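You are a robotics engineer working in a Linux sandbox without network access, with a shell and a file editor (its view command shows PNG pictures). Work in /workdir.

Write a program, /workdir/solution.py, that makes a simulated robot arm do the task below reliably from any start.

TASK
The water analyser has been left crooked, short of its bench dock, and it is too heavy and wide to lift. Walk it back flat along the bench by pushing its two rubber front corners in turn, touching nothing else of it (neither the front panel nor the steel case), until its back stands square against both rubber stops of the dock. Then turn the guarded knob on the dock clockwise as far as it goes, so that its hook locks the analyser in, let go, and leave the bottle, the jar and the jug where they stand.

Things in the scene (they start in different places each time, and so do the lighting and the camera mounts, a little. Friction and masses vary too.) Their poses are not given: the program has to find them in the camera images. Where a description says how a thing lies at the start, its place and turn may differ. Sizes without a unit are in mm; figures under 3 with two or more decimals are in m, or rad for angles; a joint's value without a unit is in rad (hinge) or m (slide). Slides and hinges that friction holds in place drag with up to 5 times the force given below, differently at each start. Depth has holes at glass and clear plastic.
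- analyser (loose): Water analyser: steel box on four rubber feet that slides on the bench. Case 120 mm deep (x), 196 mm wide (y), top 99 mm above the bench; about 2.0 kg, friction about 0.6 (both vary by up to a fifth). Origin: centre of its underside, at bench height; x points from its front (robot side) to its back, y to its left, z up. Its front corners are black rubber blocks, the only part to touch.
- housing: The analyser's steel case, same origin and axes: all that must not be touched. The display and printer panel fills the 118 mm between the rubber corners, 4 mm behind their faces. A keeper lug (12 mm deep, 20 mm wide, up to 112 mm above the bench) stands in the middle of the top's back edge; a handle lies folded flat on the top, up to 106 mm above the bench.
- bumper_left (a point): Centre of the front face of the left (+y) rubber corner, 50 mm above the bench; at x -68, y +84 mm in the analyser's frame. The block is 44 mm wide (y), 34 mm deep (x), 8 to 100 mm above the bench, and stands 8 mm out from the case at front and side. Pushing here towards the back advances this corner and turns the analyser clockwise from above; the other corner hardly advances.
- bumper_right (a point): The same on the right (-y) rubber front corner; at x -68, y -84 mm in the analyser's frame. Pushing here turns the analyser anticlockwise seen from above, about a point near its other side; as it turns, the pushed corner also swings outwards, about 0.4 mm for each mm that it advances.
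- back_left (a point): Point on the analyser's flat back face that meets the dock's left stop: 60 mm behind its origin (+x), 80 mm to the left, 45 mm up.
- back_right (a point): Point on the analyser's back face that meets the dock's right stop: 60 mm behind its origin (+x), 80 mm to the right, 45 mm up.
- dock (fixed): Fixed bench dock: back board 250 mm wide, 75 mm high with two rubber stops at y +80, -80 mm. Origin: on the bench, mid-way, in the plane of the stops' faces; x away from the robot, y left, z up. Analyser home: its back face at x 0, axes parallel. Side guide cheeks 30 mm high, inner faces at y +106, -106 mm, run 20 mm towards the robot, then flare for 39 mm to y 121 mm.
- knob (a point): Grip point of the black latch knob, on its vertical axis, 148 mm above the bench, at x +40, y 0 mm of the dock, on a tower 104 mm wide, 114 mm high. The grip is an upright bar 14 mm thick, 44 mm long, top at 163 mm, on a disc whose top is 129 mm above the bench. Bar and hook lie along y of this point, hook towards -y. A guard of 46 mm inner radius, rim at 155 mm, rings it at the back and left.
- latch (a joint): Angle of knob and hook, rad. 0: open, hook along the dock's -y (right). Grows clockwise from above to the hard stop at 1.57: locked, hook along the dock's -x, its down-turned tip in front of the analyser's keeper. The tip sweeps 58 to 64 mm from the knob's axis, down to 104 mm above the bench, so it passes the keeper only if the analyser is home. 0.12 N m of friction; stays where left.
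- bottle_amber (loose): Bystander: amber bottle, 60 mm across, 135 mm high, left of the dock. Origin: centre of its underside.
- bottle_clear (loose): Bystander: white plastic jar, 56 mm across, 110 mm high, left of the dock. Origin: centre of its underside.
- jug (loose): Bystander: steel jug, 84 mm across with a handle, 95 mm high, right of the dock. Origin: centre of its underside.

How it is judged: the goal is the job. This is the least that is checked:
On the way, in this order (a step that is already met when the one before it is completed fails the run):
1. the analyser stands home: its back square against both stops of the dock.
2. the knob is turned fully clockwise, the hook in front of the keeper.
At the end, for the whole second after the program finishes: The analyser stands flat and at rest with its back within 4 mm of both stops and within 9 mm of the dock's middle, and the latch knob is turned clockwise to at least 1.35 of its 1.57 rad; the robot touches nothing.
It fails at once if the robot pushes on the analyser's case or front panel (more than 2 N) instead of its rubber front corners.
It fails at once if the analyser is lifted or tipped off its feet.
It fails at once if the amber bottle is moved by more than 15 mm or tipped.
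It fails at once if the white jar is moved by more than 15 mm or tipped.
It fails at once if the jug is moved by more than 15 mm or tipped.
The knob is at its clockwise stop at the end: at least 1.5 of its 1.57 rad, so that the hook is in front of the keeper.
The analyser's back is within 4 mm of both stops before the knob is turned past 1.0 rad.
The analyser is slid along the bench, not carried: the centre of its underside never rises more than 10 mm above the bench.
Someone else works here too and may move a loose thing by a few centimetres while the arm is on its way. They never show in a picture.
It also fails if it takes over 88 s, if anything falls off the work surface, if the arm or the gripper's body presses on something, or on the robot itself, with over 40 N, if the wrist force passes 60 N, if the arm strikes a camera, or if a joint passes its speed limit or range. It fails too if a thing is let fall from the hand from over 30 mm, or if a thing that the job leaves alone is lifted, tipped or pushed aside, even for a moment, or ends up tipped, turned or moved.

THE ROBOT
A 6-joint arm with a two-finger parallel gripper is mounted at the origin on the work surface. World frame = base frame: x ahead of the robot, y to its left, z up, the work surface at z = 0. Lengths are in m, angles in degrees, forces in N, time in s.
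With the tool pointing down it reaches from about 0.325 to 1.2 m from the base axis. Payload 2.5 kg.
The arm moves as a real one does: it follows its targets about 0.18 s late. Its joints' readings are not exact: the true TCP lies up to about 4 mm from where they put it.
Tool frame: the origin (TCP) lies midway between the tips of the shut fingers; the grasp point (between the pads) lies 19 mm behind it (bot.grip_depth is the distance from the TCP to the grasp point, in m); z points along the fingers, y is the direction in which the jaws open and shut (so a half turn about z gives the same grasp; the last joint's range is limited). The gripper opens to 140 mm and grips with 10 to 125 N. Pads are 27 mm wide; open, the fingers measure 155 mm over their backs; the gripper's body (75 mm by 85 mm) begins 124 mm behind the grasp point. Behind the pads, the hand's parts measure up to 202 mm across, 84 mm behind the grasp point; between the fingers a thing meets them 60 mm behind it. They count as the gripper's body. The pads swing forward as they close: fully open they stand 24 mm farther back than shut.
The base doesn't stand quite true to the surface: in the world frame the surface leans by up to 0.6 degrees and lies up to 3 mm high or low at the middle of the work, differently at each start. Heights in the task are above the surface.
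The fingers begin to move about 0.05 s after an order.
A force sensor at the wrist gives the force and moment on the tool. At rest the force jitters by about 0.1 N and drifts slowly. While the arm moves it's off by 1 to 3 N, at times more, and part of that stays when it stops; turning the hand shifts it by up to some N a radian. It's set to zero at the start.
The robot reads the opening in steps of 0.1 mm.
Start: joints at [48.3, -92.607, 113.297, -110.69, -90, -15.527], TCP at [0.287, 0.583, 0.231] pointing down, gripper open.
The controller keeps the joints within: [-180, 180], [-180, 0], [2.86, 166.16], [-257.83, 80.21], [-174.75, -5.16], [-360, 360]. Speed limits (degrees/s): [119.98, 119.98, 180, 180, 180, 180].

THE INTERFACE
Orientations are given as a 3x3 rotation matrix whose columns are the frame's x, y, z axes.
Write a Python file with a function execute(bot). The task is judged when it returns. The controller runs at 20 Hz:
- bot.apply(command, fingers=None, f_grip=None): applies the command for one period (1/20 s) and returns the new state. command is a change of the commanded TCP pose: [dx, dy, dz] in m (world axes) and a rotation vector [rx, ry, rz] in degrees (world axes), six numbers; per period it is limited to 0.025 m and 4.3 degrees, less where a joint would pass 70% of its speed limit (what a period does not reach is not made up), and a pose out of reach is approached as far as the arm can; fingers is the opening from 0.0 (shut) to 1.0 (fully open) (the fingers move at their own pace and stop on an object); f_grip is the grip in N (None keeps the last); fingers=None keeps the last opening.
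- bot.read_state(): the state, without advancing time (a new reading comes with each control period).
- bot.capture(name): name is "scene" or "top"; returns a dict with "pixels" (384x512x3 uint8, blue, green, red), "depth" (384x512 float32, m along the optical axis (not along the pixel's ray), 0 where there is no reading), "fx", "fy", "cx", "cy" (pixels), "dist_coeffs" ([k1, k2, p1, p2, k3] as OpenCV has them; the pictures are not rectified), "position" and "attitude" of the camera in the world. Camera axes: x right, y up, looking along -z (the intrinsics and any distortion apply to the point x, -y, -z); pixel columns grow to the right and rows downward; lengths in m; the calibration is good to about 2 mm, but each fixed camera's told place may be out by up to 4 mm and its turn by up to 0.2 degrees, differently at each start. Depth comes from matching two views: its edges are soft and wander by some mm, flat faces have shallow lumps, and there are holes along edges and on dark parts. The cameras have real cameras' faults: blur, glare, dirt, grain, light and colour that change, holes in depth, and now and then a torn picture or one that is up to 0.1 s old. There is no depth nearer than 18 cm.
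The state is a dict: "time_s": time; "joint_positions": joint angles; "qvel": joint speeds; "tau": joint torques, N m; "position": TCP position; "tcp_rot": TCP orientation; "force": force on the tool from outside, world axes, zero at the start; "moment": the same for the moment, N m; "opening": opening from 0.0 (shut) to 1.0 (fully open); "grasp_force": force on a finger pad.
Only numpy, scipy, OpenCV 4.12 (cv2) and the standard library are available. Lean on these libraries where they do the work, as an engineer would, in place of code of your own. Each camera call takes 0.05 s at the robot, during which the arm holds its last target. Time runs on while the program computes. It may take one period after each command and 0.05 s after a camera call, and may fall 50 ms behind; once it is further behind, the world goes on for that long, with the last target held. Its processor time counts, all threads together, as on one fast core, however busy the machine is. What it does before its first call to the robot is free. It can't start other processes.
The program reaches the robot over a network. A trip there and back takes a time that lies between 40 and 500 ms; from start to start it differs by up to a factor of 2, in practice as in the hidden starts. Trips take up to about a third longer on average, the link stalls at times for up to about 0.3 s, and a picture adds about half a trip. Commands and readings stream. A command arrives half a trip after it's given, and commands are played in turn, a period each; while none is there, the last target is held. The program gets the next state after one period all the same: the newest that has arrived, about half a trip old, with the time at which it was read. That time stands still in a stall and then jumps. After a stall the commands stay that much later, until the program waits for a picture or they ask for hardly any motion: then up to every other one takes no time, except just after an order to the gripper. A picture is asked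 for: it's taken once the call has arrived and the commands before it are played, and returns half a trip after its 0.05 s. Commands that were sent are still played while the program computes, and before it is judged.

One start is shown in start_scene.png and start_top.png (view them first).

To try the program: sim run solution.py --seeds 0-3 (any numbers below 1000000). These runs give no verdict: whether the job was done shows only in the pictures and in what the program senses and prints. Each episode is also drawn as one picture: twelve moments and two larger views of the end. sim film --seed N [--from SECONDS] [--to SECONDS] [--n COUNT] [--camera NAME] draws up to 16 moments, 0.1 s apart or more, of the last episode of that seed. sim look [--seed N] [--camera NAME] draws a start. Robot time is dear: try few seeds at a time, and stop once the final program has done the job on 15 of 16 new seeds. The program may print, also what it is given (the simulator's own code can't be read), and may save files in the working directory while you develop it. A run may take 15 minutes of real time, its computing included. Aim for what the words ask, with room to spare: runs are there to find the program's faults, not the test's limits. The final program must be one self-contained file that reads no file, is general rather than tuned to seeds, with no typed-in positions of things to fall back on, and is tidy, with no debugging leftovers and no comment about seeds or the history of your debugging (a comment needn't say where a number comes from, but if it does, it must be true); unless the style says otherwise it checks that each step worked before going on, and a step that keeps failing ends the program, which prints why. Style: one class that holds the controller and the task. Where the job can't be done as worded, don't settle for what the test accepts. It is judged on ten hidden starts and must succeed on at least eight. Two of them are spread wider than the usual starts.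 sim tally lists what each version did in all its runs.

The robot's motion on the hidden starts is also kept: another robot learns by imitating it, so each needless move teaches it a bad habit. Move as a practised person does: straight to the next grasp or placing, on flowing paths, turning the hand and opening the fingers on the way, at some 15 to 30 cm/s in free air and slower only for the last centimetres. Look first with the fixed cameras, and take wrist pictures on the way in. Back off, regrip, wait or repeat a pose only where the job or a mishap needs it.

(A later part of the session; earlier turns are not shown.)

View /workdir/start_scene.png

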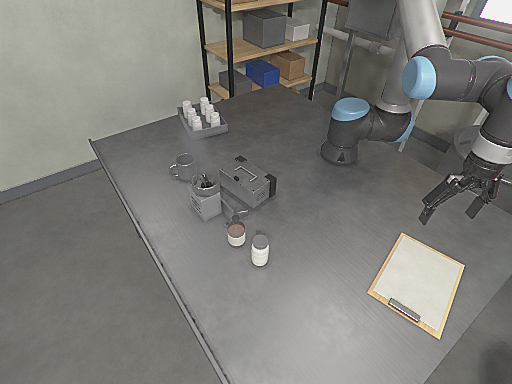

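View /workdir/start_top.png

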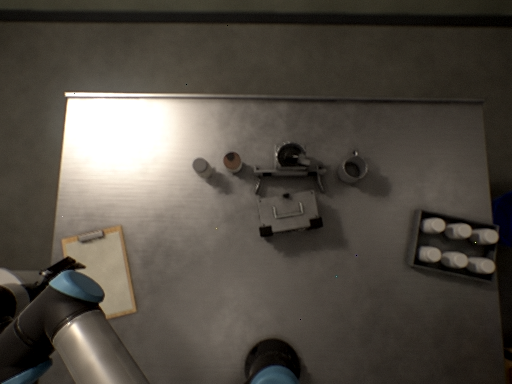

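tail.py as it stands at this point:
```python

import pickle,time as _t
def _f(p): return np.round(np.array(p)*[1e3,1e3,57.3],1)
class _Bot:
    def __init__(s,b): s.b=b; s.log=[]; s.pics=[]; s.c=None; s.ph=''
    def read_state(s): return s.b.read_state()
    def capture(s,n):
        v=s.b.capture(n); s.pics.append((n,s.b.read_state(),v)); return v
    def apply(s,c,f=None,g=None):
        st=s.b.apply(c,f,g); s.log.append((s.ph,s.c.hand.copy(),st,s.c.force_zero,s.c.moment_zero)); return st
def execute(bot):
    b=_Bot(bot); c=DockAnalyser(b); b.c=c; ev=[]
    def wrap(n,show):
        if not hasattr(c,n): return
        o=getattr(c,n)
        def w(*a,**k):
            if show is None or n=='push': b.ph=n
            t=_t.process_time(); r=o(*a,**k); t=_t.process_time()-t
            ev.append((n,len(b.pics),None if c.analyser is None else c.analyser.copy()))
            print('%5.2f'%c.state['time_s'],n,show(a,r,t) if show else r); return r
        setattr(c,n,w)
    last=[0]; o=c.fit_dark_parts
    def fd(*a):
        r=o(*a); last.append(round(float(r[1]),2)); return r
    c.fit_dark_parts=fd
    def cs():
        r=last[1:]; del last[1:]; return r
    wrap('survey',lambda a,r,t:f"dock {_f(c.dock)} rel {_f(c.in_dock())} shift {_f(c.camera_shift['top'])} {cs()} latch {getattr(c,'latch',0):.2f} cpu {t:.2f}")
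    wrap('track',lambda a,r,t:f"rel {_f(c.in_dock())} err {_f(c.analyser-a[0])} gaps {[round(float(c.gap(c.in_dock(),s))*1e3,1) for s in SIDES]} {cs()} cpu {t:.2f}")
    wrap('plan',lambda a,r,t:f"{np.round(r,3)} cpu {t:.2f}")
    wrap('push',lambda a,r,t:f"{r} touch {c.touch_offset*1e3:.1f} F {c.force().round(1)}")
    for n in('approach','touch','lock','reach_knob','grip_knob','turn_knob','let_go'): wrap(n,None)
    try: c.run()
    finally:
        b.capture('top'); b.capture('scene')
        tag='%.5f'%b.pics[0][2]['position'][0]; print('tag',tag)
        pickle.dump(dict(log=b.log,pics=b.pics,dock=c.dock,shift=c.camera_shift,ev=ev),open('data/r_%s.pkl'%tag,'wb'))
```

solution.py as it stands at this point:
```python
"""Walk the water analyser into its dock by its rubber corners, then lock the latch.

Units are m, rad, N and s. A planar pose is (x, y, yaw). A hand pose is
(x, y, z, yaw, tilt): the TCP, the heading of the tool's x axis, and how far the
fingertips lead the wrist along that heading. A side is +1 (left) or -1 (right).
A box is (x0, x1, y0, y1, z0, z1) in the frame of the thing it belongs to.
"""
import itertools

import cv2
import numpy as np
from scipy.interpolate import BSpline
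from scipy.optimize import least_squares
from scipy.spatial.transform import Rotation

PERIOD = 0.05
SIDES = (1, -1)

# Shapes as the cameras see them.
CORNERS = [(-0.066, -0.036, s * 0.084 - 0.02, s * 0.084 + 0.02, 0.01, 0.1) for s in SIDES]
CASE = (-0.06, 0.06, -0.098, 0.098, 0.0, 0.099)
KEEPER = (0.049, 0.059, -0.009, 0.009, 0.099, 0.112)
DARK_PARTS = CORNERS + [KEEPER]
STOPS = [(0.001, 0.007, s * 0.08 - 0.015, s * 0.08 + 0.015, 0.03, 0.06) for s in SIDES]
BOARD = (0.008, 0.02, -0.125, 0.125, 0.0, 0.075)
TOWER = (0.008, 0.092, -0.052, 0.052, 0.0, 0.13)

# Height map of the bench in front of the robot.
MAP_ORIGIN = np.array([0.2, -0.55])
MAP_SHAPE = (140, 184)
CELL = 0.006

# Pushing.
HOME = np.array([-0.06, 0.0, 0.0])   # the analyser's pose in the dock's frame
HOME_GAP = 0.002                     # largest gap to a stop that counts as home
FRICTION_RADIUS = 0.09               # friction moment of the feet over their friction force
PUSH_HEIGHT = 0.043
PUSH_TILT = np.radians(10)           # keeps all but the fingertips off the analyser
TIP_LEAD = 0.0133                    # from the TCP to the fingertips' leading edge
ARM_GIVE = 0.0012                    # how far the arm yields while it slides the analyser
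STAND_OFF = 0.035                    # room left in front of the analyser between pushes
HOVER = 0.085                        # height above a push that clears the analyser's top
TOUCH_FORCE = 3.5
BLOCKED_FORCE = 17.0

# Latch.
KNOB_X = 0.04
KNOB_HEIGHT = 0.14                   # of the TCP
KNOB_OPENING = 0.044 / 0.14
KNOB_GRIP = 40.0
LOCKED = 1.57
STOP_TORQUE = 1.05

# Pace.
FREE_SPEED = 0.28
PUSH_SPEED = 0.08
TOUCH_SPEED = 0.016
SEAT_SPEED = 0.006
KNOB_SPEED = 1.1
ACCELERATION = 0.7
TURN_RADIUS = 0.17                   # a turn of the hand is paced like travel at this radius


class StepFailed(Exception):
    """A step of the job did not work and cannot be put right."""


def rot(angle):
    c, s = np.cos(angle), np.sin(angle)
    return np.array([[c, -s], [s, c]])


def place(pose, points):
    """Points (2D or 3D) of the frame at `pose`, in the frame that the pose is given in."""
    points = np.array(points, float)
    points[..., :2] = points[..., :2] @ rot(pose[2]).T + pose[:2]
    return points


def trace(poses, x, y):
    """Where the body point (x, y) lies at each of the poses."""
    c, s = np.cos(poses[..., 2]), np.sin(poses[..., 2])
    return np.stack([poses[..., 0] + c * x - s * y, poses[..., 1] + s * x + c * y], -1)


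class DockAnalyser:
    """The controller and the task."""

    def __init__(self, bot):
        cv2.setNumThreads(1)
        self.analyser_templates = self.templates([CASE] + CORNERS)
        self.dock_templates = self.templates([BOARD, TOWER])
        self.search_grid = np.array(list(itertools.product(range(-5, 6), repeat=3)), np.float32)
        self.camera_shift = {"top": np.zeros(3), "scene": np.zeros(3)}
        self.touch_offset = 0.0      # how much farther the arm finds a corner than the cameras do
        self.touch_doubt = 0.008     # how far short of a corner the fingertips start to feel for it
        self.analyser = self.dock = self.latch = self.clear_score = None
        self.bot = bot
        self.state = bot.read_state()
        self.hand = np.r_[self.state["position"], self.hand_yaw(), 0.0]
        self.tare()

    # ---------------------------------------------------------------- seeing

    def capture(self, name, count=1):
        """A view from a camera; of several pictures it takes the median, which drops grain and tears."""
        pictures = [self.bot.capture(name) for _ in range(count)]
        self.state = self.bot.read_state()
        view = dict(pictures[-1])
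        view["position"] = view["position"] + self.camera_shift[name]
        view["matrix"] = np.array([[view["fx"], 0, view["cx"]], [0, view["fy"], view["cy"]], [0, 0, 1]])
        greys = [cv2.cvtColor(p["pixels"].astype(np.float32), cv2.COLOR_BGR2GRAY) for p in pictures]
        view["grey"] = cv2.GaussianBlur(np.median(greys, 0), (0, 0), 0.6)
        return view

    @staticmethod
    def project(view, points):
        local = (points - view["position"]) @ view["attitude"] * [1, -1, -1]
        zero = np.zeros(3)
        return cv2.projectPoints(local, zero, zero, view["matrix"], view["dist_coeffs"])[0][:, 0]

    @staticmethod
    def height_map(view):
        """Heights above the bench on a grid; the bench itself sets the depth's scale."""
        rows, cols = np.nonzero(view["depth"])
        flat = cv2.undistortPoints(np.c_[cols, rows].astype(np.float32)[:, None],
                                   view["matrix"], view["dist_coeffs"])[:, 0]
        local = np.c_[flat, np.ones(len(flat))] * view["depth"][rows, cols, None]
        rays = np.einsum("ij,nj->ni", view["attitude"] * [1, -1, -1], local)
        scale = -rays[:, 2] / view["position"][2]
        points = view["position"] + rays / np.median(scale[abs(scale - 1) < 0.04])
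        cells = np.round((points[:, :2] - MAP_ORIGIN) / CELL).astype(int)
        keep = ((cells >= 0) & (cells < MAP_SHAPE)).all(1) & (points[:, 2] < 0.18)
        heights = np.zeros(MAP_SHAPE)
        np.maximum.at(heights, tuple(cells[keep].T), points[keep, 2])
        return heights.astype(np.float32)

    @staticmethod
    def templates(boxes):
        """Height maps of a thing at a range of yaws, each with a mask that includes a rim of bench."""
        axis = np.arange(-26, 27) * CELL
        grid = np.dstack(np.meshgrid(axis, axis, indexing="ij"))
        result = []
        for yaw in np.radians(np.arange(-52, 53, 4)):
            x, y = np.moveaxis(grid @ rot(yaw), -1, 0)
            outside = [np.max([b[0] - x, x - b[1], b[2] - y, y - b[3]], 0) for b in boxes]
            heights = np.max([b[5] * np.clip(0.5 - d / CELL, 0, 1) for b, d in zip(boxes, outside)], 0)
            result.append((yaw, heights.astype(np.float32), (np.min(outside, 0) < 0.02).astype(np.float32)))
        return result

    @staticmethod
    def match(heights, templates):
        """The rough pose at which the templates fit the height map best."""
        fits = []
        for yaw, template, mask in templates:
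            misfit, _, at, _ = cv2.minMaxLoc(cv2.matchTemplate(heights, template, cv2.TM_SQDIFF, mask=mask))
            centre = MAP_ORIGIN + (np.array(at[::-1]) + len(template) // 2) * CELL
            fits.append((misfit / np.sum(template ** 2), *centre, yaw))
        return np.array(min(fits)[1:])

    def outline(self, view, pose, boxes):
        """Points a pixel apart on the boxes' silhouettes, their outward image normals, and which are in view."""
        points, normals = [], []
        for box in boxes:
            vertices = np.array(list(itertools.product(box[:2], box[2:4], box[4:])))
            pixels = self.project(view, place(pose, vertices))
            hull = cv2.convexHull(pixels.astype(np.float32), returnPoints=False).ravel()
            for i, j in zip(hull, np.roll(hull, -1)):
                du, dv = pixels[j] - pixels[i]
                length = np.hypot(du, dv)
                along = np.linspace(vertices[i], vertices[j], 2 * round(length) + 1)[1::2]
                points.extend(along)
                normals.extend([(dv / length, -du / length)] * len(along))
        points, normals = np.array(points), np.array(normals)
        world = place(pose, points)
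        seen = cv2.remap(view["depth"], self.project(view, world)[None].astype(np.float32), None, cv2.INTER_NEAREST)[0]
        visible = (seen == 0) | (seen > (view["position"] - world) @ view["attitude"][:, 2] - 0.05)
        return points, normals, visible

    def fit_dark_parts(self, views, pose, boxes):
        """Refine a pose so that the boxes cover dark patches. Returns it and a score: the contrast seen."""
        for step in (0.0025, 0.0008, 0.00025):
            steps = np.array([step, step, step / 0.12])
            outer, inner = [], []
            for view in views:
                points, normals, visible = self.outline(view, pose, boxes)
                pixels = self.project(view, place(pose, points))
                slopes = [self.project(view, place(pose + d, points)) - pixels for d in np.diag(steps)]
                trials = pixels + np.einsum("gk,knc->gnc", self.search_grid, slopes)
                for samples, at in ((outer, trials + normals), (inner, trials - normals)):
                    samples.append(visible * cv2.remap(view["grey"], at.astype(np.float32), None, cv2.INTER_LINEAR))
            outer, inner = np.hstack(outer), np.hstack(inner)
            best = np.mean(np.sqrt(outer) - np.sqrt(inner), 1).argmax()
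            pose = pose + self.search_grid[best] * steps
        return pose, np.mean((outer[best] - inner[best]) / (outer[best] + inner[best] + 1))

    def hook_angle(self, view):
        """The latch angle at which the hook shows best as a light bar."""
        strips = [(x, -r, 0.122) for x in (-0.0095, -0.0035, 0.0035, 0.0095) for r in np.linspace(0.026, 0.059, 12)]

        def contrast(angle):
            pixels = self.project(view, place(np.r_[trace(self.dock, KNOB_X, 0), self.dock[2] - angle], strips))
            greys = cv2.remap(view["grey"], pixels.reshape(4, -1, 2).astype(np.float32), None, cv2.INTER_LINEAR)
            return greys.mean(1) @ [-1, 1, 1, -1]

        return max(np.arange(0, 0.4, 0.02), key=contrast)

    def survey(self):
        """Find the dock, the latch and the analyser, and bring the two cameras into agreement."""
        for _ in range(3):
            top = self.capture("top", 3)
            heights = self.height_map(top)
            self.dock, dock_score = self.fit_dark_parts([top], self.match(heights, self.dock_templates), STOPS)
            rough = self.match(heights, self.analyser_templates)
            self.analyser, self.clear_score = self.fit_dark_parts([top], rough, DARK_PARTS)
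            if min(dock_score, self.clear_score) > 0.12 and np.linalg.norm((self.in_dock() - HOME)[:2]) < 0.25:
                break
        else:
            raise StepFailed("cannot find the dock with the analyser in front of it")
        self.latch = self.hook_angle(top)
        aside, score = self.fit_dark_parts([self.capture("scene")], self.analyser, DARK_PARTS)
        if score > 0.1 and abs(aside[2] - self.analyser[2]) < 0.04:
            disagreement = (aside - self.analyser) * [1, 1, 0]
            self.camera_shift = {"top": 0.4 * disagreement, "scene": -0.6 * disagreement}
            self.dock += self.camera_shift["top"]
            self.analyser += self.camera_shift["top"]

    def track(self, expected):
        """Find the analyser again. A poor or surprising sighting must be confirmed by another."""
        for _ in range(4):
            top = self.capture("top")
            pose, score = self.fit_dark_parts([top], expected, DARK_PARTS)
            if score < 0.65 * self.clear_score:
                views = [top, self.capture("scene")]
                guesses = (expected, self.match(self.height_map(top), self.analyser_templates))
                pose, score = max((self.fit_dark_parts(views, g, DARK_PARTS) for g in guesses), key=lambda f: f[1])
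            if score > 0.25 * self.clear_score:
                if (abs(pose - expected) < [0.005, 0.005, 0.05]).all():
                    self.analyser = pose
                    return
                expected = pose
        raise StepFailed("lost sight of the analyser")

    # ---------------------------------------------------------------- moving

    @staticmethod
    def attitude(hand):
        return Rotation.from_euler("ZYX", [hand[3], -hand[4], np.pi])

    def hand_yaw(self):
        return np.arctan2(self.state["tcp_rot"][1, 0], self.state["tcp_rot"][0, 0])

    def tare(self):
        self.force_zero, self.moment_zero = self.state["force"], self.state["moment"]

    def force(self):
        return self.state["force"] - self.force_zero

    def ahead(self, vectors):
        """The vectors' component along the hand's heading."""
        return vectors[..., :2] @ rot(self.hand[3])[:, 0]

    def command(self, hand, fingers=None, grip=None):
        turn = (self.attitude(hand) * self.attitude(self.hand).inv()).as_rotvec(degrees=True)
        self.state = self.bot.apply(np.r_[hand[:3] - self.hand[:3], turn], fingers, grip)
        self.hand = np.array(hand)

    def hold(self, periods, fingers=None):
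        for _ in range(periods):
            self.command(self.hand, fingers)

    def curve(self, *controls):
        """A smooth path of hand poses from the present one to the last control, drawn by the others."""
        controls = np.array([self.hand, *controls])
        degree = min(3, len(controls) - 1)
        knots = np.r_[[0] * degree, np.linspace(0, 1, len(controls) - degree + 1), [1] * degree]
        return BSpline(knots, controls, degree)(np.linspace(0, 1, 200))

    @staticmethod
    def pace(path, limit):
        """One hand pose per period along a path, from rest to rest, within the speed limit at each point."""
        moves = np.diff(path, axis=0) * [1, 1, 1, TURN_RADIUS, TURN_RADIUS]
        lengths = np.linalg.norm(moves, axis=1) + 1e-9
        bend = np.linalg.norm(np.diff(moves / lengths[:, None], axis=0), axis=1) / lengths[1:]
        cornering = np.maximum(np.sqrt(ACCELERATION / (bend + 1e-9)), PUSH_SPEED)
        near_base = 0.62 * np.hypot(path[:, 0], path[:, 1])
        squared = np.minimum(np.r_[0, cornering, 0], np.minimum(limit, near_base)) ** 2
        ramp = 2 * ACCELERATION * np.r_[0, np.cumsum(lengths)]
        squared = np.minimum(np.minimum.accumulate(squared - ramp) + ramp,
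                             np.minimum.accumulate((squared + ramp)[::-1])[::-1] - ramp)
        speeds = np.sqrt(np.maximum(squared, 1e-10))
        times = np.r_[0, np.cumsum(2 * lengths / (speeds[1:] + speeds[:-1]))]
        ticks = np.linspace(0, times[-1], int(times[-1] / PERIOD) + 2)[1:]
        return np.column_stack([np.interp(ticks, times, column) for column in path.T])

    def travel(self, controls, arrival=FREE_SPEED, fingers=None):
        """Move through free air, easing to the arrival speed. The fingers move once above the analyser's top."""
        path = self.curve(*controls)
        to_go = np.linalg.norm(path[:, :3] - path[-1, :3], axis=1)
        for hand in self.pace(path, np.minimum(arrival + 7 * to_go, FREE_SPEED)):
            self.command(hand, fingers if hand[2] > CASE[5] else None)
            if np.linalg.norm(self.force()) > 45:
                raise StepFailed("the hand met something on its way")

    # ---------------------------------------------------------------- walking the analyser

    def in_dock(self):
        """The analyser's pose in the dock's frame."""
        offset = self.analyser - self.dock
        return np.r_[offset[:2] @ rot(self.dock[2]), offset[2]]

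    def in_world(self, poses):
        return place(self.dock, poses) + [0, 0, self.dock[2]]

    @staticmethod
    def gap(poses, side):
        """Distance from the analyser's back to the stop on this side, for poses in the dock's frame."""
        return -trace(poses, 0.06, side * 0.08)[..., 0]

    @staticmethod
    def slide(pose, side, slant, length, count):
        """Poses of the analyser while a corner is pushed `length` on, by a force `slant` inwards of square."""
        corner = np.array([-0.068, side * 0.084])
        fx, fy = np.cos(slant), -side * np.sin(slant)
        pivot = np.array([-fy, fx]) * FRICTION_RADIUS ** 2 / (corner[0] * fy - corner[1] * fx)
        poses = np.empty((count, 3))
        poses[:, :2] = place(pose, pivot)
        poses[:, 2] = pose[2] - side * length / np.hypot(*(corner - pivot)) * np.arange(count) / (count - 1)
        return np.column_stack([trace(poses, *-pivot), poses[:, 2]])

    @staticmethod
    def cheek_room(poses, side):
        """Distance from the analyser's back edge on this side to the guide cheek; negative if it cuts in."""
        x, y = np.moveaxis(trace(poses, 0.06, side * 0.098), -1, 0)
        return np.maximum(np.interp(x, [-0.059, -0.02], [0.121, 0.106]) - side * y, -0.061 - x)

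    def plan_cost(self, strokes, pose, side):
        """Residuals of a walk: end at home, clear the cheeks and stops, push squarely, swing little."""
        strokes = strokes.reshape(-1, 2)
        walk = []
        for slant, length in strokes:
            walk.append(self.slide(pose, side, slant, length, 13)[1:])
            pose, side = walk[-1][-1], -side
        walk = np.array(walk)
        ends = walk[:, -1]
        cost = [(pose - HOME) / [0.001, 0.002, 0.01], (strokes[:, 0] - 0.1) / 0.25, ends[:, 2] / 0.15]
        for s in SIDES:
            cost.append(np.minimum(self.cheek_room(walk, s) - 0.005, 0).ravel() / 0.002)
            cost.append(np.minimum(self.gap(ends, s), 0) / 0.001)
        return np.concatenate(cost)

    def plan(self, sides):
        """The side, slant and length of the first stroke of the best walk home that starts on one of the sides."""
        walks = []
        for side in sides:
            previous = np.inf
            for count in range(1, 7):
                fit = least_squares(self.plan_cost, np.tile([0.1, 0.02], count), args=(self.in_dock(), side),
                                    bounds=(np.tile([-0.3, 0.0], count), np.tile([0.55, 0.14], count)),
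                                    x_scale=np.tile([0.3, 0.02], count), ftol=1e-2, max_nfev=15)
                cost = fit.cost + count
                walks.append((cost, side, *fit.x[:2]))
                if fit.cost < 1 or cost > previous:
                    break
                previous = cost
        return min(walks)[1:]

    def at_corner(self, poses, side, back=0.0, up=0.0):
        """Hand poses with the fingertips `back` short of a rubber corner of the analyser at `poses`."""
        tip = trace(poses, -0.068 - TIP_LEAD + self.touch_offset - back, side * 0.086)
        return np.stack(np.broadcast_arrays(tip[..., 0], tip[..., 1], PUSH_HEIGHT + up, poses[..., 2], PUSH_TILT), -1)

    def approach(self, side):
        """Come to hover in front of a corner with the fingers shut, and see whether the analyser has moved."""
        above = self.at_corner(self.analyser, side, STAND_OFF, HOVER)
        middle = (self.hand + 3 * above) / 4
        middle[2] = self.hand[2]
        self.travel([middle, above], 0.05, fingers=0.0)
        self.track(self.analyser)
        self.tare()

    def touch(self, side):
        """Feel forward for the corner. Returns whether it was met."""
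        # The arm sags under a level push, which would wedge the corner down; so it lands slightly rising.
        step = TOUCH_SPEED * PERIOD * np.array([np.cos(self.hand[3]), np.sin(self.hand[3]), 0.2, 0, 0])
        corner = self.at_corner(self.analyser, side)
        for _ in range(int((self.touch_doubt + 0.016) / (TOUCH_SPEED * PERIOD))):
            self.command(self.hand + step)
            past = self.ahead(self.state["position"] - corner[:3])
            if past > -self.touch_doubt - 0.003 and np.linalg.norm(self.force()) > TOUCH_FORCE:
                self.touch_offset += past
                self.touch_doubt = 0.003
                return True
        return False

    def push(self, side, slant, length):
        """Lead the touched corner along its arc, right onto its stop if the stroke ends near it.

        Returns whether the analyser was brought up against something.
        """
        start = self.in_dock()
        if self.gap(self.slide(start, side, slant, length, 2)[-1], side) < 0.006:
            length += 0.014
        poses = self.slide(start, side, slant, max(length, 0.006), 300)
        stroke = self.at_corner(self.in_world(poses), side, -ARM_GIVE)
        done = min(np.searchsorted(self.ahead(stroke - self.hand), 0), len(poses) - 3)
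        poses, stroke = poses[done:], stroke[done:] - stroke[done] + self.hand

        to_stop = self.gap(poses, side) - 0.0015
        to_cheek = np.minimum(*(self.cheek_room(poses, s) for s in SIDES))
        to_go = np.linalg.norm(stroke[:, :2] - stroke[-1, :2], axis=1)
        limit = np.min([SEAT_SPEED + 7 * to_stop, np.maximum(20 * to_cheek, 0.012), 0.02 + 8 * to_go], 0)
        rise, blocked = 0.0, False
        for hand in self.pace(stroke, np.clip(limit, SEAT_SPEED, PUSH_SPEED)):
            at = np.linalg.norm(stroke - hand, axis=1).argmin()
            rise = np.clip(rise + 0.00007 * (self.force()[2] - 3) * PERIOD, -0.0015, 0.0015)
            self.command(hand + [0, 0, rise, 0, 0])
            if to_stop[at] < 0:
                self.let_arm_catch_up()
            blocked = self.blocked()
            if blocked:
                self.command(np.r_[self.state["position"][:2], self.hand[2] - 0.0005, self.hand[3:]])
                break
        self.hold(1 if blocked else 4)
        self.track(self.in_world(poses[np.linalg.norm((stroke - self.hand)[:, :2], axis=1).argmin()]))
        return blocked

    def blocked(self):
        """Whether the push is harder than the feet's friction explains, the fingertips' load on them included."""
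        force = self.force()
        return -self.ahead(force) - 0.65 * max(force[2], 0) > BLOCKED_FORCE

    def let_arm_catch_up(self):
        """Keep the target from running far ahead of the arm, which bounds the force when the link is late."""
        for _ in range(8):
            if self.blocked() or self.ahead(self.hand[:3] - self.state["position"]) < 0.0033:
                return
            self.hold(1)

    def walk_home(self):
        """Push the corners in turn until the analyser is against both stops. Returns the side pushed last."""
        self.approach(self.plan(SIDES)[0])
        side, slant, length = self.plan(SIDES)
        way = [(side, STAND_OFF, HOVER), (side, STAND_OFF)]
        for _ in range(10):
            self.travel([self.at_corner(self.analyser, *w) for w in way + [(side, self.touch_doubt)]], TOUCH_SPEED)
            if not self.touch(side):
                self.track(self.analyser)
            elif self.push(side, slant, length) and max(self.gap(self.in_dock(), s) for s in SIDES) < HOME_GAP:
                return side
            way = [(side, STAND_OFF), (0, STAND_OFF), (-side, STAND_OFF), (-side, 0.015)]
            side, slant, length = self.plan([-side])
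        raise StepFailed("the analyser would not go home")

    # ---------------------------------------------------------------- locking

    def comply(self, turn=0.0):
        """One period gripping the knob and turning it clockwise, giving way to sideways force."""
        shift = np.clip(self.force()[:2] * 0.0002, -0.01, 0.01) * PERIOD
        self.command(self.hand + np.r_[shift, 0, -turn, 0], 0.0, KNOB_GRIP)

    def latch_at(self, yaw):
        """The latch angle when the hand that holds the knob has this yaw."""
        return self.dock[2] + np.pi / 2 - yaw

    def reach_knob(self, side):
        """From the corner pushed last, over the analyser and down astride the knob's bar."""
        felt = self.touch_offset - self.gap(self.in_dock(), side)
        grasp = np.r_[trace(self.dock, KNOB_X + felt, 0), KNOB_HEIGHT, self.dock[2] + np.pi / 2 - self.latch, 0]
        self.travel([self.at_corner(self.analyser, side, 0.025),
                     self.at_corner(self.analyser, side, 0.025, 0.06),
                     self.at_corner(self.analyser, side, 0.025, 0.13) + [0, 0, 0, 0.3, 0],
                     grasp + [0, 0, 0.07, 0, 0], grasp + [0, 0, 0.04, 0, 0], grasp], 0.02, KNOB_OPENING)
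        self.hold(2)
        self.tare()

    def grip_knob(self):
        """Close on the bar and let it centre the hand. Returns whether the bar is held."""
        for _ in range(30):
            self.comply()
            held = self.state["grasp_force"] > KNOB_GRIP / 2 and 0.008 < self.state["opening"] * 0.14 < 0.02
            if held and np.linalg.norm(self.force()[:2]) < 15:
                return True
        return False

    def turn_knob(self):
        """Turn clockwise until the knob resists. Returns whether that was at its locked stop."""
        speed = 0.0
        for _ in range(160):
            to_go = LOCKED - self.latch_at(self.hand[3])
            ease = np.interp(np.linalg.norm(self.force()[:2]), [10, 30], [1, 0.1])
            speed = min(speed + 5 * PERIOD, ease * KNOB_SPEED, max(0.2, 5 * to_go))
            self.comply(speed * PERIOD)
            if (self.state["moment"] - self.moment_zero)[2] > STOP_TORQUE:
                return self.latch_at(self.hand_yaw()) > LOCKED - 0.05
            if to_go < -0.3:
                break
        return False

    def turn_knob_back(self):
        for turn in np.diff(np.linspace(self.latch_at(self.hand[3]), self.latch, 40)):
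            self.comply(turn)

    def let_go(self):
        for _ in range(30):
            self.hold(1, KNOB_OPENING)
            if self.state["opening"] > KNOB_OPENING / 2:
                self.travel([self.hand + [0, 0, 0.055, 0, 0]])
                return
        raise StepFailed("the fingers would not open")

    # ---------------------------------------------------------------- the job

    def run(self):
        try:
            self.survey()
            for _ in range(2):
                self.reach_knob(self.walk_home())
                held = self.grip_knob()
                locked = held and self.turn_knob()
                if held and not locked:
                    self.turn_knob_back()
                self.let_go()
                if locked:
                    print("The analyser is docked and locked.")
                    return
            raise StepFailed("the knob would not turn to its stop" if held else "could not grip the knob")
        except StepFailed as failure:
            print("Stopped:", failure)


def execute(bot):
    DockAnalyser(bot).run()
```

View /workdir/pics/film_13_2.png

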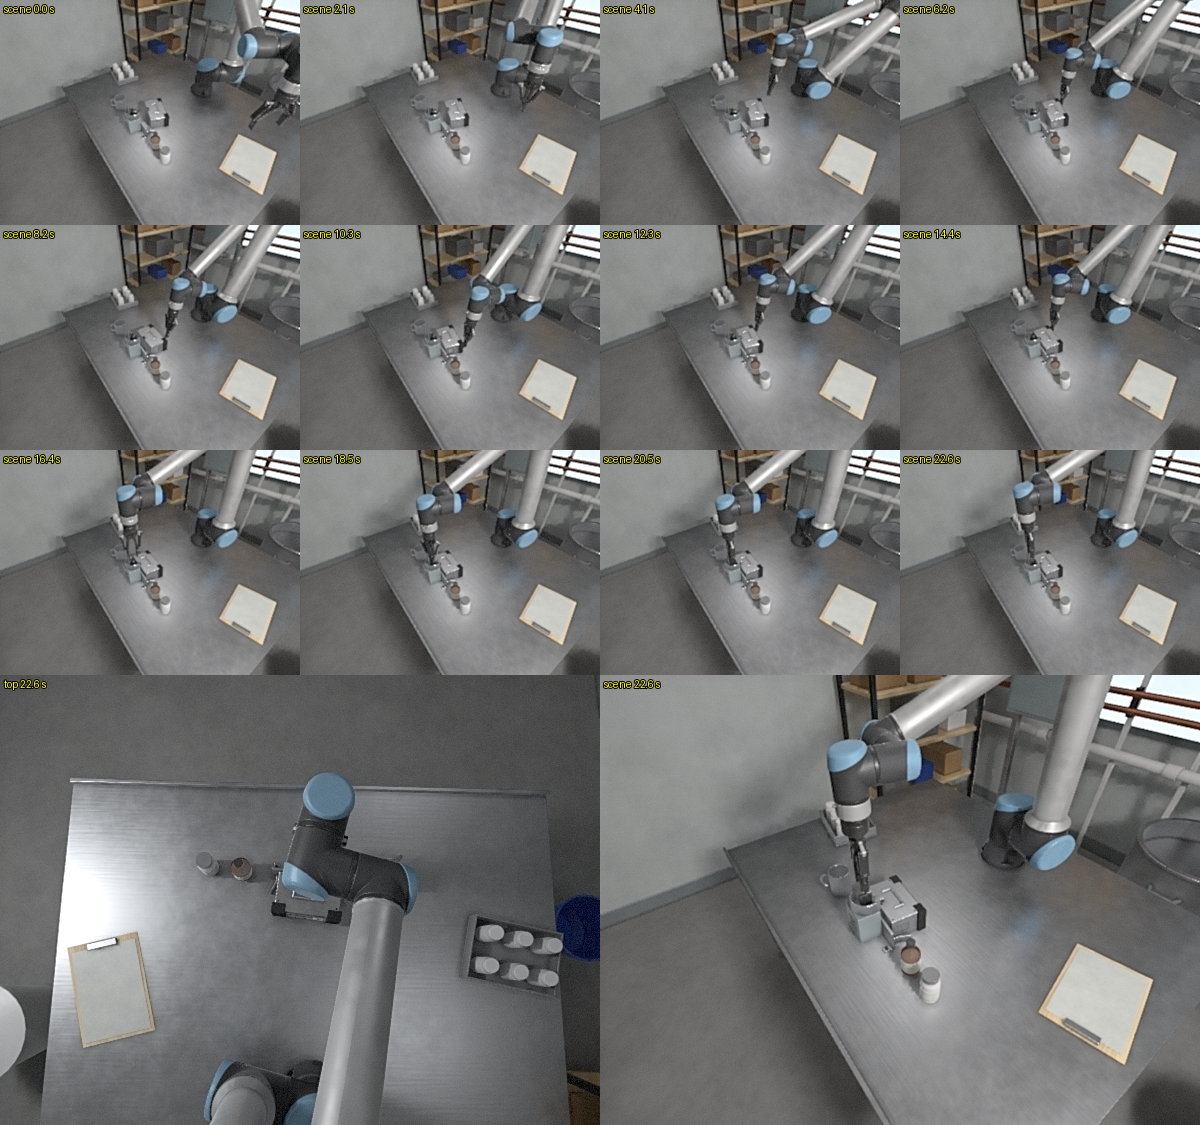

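```bash
cd /workdir; python3 - <<'E'
s=open('solution.py').read()
def cut(a,b,new):
    global s
    i=s.index(a);j=s.index(b,i);s=s[:i]+new+s[j:]
def rep(a,b):
    global s
    assert s.count(a)==1,a; s=s.replace(a,b)
rep("BLOCKED_FORCE = 17.0","SEAT_FORCE = 19.0                    # ends a push at a stop\nJAM_FORCE = 26.0                     # ends a push anywhere")
rep("0.044 / 0.14","0.04 / 0.14")
rep("return -trace(poses, 0.06, side * 0.08)[..., 0]","return -np.maximum(*(trace(poses, 0.06, side * y)[..., 0] for y in STOPS[0][2:4]))")
rep("np.sin(self.hand[3]), 0.2, 0, 0]","np.sin(self.hand[3]), 0.18, 0, 0]")
rep("0.00007 *","0.0001 *")
cut("            if to_stop[at] < 0:","            if blocked:",'''            if to_stop[at] < 0:
                self.let_arm_catch_up()
            blocked = -self.ahead(self.force()) > (SEAT_FORCE if to_stop[at] < 0.002 else JAM_FORCE)
''')
cut("    def blocked","    def let_arm","")
rep("if self.blocked() or self.ahead(self.hand[:3] - self.state[\"position\"]) < 0.0033:","if -self.ahead(self.force()) > SEAT_FORCE or self.ahead(self.hand[:3] - self.state[\"position\"]) < 0.003:")
cut("    def comply","    def latch_at",'''    def comply(self, turn=0.0):
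        """One period gripping the knob and turning it clockwise about its axis.

        The hand gives way to the force on it, and that force also tells on which side the axis really lies.
        """
        force = self.force()
        shift = np.clip(force * [0.0002, 0.0002, 0.00005], -0.01, 0.01) * PERIOD
        off_axis = self.off_axis + 0.00018 * turn * np.array([-force[1], force[0]])
        self.off_axis = rot(-turn) @ off_axis
        shift[:2] += self.off_axis - off_axis
        self.command(self.hand + np.r_[shift, -turn, 0], 0.0, KNOB_GRIP)

''')
rep("        self.analyser = self.dock = self.latch","        self.off_axis = np.zeros(2)  # from the knob's axis to the TCP that holds it\n        self.analyser = self.dock = self.latch")
rep("self.latch = self.clear_score = None","self.latch = None\n        self.top_score = self.scene_score = None")
s=s.replace("clear_score","top_score")
rep("aside, score = self.fit","aside, self.scene_score = self.fit")
rep("if score > 0.1 and","if self.scene_score > 0.08 and")
rep("speed + 5 * PERIOD","speed + 2 * PERIOD")
rep("        self.hold(2)\n        self.tare()\n",'''
    def still_home(self):
        """Whether the scene camera, which sees past the hand at the knob, finds the analyser where it was left."""
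        for _ in range(2):
            pose, score = self.fit_dark_parts([self.capture("scene")], self.analyser, CORNERS)
            moved = np.linalg.norm(trace(pose, -0.068, 0.084) - trace(self.analyser, -0.068, 0.084))
            if score > 0.4 * self.scene_score and moved < 0.008:
                return True
        return False
''')
rep('''Returns whether the bar is held."""
''','''Returns whether the bar is held."""
        self.tare()
''')
cut("    # ---------------------------------------------------------------- the job","        except",'''    def lock(self):
        """Turn the knob that the fingers are astride. Returns what went wrong, or None."""
        if not self.still_home():
            return "the analyser did not stay home"
        if not self.grip_knob():
            return "could not grip the knob"
        if not self.turn_knob():
            self.turn_knob_back()
            return "the knob would not turn to its stop"
        return None

    # ---------------------------------------------------------------- the job

    def run(self):
        try:
            self.survey()
            for _ in range(2):
                self.reach_knob(self.walk_home())
                fault = self.lock()
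                self.let_go()
                if fault is None:
                    print("The analyser is docked and locked.")
                    return
            raise StepFailed(fault)
''')
open('solution.py','w').write(s)
t=open('tail.py').read()
t=t.replace("    for n in('approach','touch','lock','reach_knob','grip_knob','turn_knob','let_go'): wrap(n,None)","""    wrap('still_home',lambda a,r,t:f"{r} {cs()} {_f(lp[0]-c.analyser)}")
    for n in('approach','touch','reach_knob','grip_knob','turn_knob','let_go'): wrap(n,None)
    wrap('lock',lambda a,r,t:f"{r} latch {c.latch_at(c.hand_yaw()):.3f} off {(c.off_axis*1e3).round(1)}")""")
t=t.replace("last=[0];","last=[0]; lp=[0];").replace("r=o(*a); last","r=o(*a); lp[0]=r[0]; last")
t=t.replace("            print('%5.2f'%c.state['time_s'],n,show(a,r,t) if show else r); return r","            if show or r is False: print('%5.2f'%c.state['time_s'],n,show(a,r,t) if show else r)\n            return r")
t=t.replace("print('tag',tag)","print('tag',tag,{p:round(float(max(np.linalg.norm(l[2]['force']) for l in b.log if l[0]==p))) for p in dict.fromkeys(l[0] for l in b.log)})")
open('tail.py','w').write(t)
E
cat solution.py tail.py > dev.py; sim run dev.py --seeds 1,3,7,8,9 | grep -v drawn
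```

```text
seed 1: ran (23.12 s, 0.37 s of it while the program computed)
  peaks (forces smoothed over 0.04 s; joint_speed as a share of its limit): {'wrist_N': 32.51, 'joint_speed': 0.34}
  printed:
     0.78 survey dock [670.9  42.4   7.6] rel [-136.1   -1.4   -3. ] shift [ 2.9 -0.6  0. ] [0.41, 0.35, 0.15] latch 0.18 cpu 0.20
     0.78 plan [-1.     0.201  0.046] cpu 0.08
     4.08 track rel [-136.2   -1.6   -3.1] err [ 0.  -0.3 -0.1] gaps [71.1, 79.8] [0.33] cpu 0.02
     4.08 plan [-1.     0.204  0.047] cpu 0.08
     7.18 track rel [-107.6    5.6    9.5] err [ 2.5  0.5 -0.6] gaps [59.0, 32.8] [0.39] cpu 0.02
     7.18 push False touch 1.3 F [-5.9 -3.6 -2.6]
     7.18 plan [1.    0.11  0.062] cpu 0.01
    11.60 track rel [-73.8   2.1  -8.7] err [0.  0.  0.1] gaps [0.1, 24.4] [0.29] cpu 0.02
    11.60 push True touch 0.4 F [-11.4  -0.6   6.6]
    11.60 plan [-1.    -0.047  0.029] cpu 0.00
    15.16 track rel [-60.3   2.6   0. ] err [0.2 2.3 0.7] gaps [0.3, 0.2] [0.28] cpu 0.02
    15.16 push True touch 1.3 F [-14.    0.4   8.8]
    17.73 still_home True [0.12] [-0.6  0.  -0.1]
    20.68 lock None latch 1.597 off [3.6 1. ]
    The analyser is docked and locked.
    tag 0.41556 {'approach': 3, 'touch': 14, 'push': 33, 'reach_knob': 13, 'grip_knob': 26, 'turn_knob': 30, 'let_go': 8}
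seed 3: stopped at 17.49 s: the force at the wrist passed 60 N (17.49 s, 0.47 s of it while the program computed)
  peaks (forces smoothed over 0.04 s; joint_speed as a share of its limit): {'wrist_N': 61.93, 'joint_speed': 0.35}
  printed:
     0.80 survey dock [646.6  12.7   1.5] rel [-142.9   -1.5  -11.6] shift [ 1.6  2.7 -0. ] [0.64, 0.38, 0.16] latch 0.08 cpu 0.23
     0.80 plan [-1.     0.218  0.068] cpu 0.12
     4.28 track rel [-142.9   -1.8  -11.7] err [ 0.  -0.3 -0.1] gaps [64.8, 97.4] [0.41] cpu 0.02
     4.28 plan [-1.     0.221  0.068] cpu 0.11
     7.63 track rel [-104.5    4.6    6.1] err [-0.6 -0.8 -1.1] gaps [51.7, 34.7] [0.47] cpu 0.02
     7.63 push False touch -1.1 F [-11.1  -2.9   3.2]
     7.63 plan [1.    0.055 0.054] cpu 0.02
    11.78 track rel [-75.2   1.9  -9.2] err [ 1.4 -0.3  0.7] gaps [0.8, 26.4] [0.38] cpu 0.02
    11.78 push True touch -1.3 F [-10.1   1.1   4.9]
    11.78 plan [-1.    -0.001  0.031] cpu 0.00
    15.38 track rel [-61.9   1.9  -0.2] err [-0.8  1.3  0.6] gaps [1.7, 2.1] [0.4] cpu 0.02
    15.38 push True touch -0.4 F [-14.2   1.9   9.1]
    15.38 plan [1.    0.128 0.002] cpu 0.01
seed 7: ran (18.77 s, 0.4 s of it while the program computed)
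  peaks (forces smoothed over 0.04 s; joint_speed as a share of its limit): {'wrist_N': 33.43, 'joint_speed': 0.35}
  printed:
     0.73 survey dock [654.1 179.   -4.4] rel [-137.8    8.    10.7] shift [-0.6  0.8  0. ] [0.39, 0.37, 0.15] latch 0.06 cpu 0.24
     0.73 plan [1.    0.079 0.091] cpu 0.08
     2.85 track rel [-137.8    8.    10.7] err [0. 0. 0.] gaps [90.9, 61.2] [0.39] cpu 0.03
     2.85 plan [1.    0.079 0.091] cpu 0.08
     6.90 track rel [-89.2   0.2 -15.4] err [ 1.1 -2.   0.6] gaps [6.1, 48.6] [0.41] cpu 0.03
     6.90 push False touch 4.2 F [-9.2  4.   3.2]
     6.90 plan [-1.     0.147  0.053] cpu 0.01
    10.80 track rel [-61.4   1.4  -0.3] err [-0.5  1.   0.4] gaps [0.9, 1.8] [0.35] cpu 0.02
    10.80 push True touch 2.9 F [-14.   -0.5   8.3]
    13.65 still_home True [0.18] [0.  0.5 0.3]
    16.25 lock None latch 1.597 off [1.5 0.3]
    The analyser is docked and locked.
    tag 0.39655 {'approach': 3, 'touch': 4, 'push': 34, 'reach_knob': 11, 'grip_knob': 11, 'turn_knob': 8, 'let_go': 3}
seed 8: ran (23.11 s, 0.35 s of it while the program computed)
  peaks (forces smoothed over 0.04 s; joint_speed as a share of its limit): {'wrist_N': 43.33, 'joint_speed': 0.35}
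  printed:
     0.74 survey dock [607.2 -20.9   4.6] rel [-119.3   -0.9   -4.4] shift [1.7 0.3 0. ] [0.56, 0.59, 0.2] latch 0.20 cpu 0.20
     0.74 plan [-1.     0.193  0.038] cpu 0.07
     4.61 track rel [-119.3   -0.9   -4.4] err [0. 0. 0.] gaps [52.2, 64.5] [0.56] cpu 0.02
     4.61 plan [-1.     0.193  0.038] cpu 0.07
     7.51 track rel [-96.7   2.1   6.1] err [ 1.4 -1.4 -0.3] gaps [43.8, 27.0] [0.59] cpu 0.02
     7.51 push False touch -0.1 F [-5.6 -2.4 -2.3]
     7.51 plan [ 1.    -0.012  0.047] cpu 0.01
    11.71 track rel [-72.5   1.4  -7.3] err [ 0.9 -0.5  0.6] gaps [0.9, 21.3] [0.6] cpu 0.02
    11.71 push True touch -1.5 F [-16.6  -1.6  11.3]
    11.71 plan [-1.     0.023  0.025] cpu 0.00
    15.66 track rel [-59.5   3.3   0.3] err [0.2 2.5 0.3] gaps [-0.2, -1.0] [0.62] cpu 0.02
    15.66 push True touch -1.5 F [-17.9   2.4  13.4]
    18.32 still_home True [0.18] [-0.8  1.4  0.1]
    20.67 lock None latch 1.582 off [-1.  -0.4]
    The analyser is docked and locked.
    tag 0.44043 {'approach': 3, 'touch': 8, 'push': 36, 'reach_knob': 18, 'grip_knob': 32, 'turn_knob': 14, 'let_go': 2}
seed 9: ran (19.64 s, 0.39 s of it while the program computed)
  peaks (forces smoothed over 0.04 s; joint_speed as a share of its limit): {'wrist_N': 31.92, 'joint_speed': 0.35}
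  printed:
     0.72 survey dock [666.4  29.6   4.7] rel [-123.2   10.9   14.2] shift [-1.5  1.9  0. ] [0.38, 0.3, 0.23] latch 0.04 cpu 0.21
     0.72 plan [1.    0.216 0.084] cpu 0.09
     3.48 track rel [-123.    11.1   14.4] err [0.2 0.3 0.1] gaps [81.0, 41.2] [0.32] cpu 0.02
     3.48 plan [1.    0.226 0.084] cpu 0.09
     8.31 track rel [-74.7   3.8  -9.5] err [-1.   1.7 -0.1] gaps [-0.1, 26.3] [0.24] cpu 0.02
     8.31 push True touch -3.4 F [-9.2  2.   3.7]
     8.31 plan [-1.    -0.099  0.032] cpu 0.00
    12.03 track rel [-59.5   2.3  -0.2] err [1.4 1.1 0.4] gaps [-0.8, -0.3] [0.3] cpu 0.02
    12.03 push True touch -0.9 F [-11.    1.1   5.9]
    14.64 still_home True [0.21] [-0.3  0.5  0.1]
    17.19 lock None latch 1.581 off [1.7 0.7]
    The analyser is docked and locked.
    tag 0.42167 {'approach': 2, 'touch': 10, 'push': 32, 'reach_knob': 9, 'grip_knob': 20, 'turn_knob': 17, 'let_go': 4}
5 run
```

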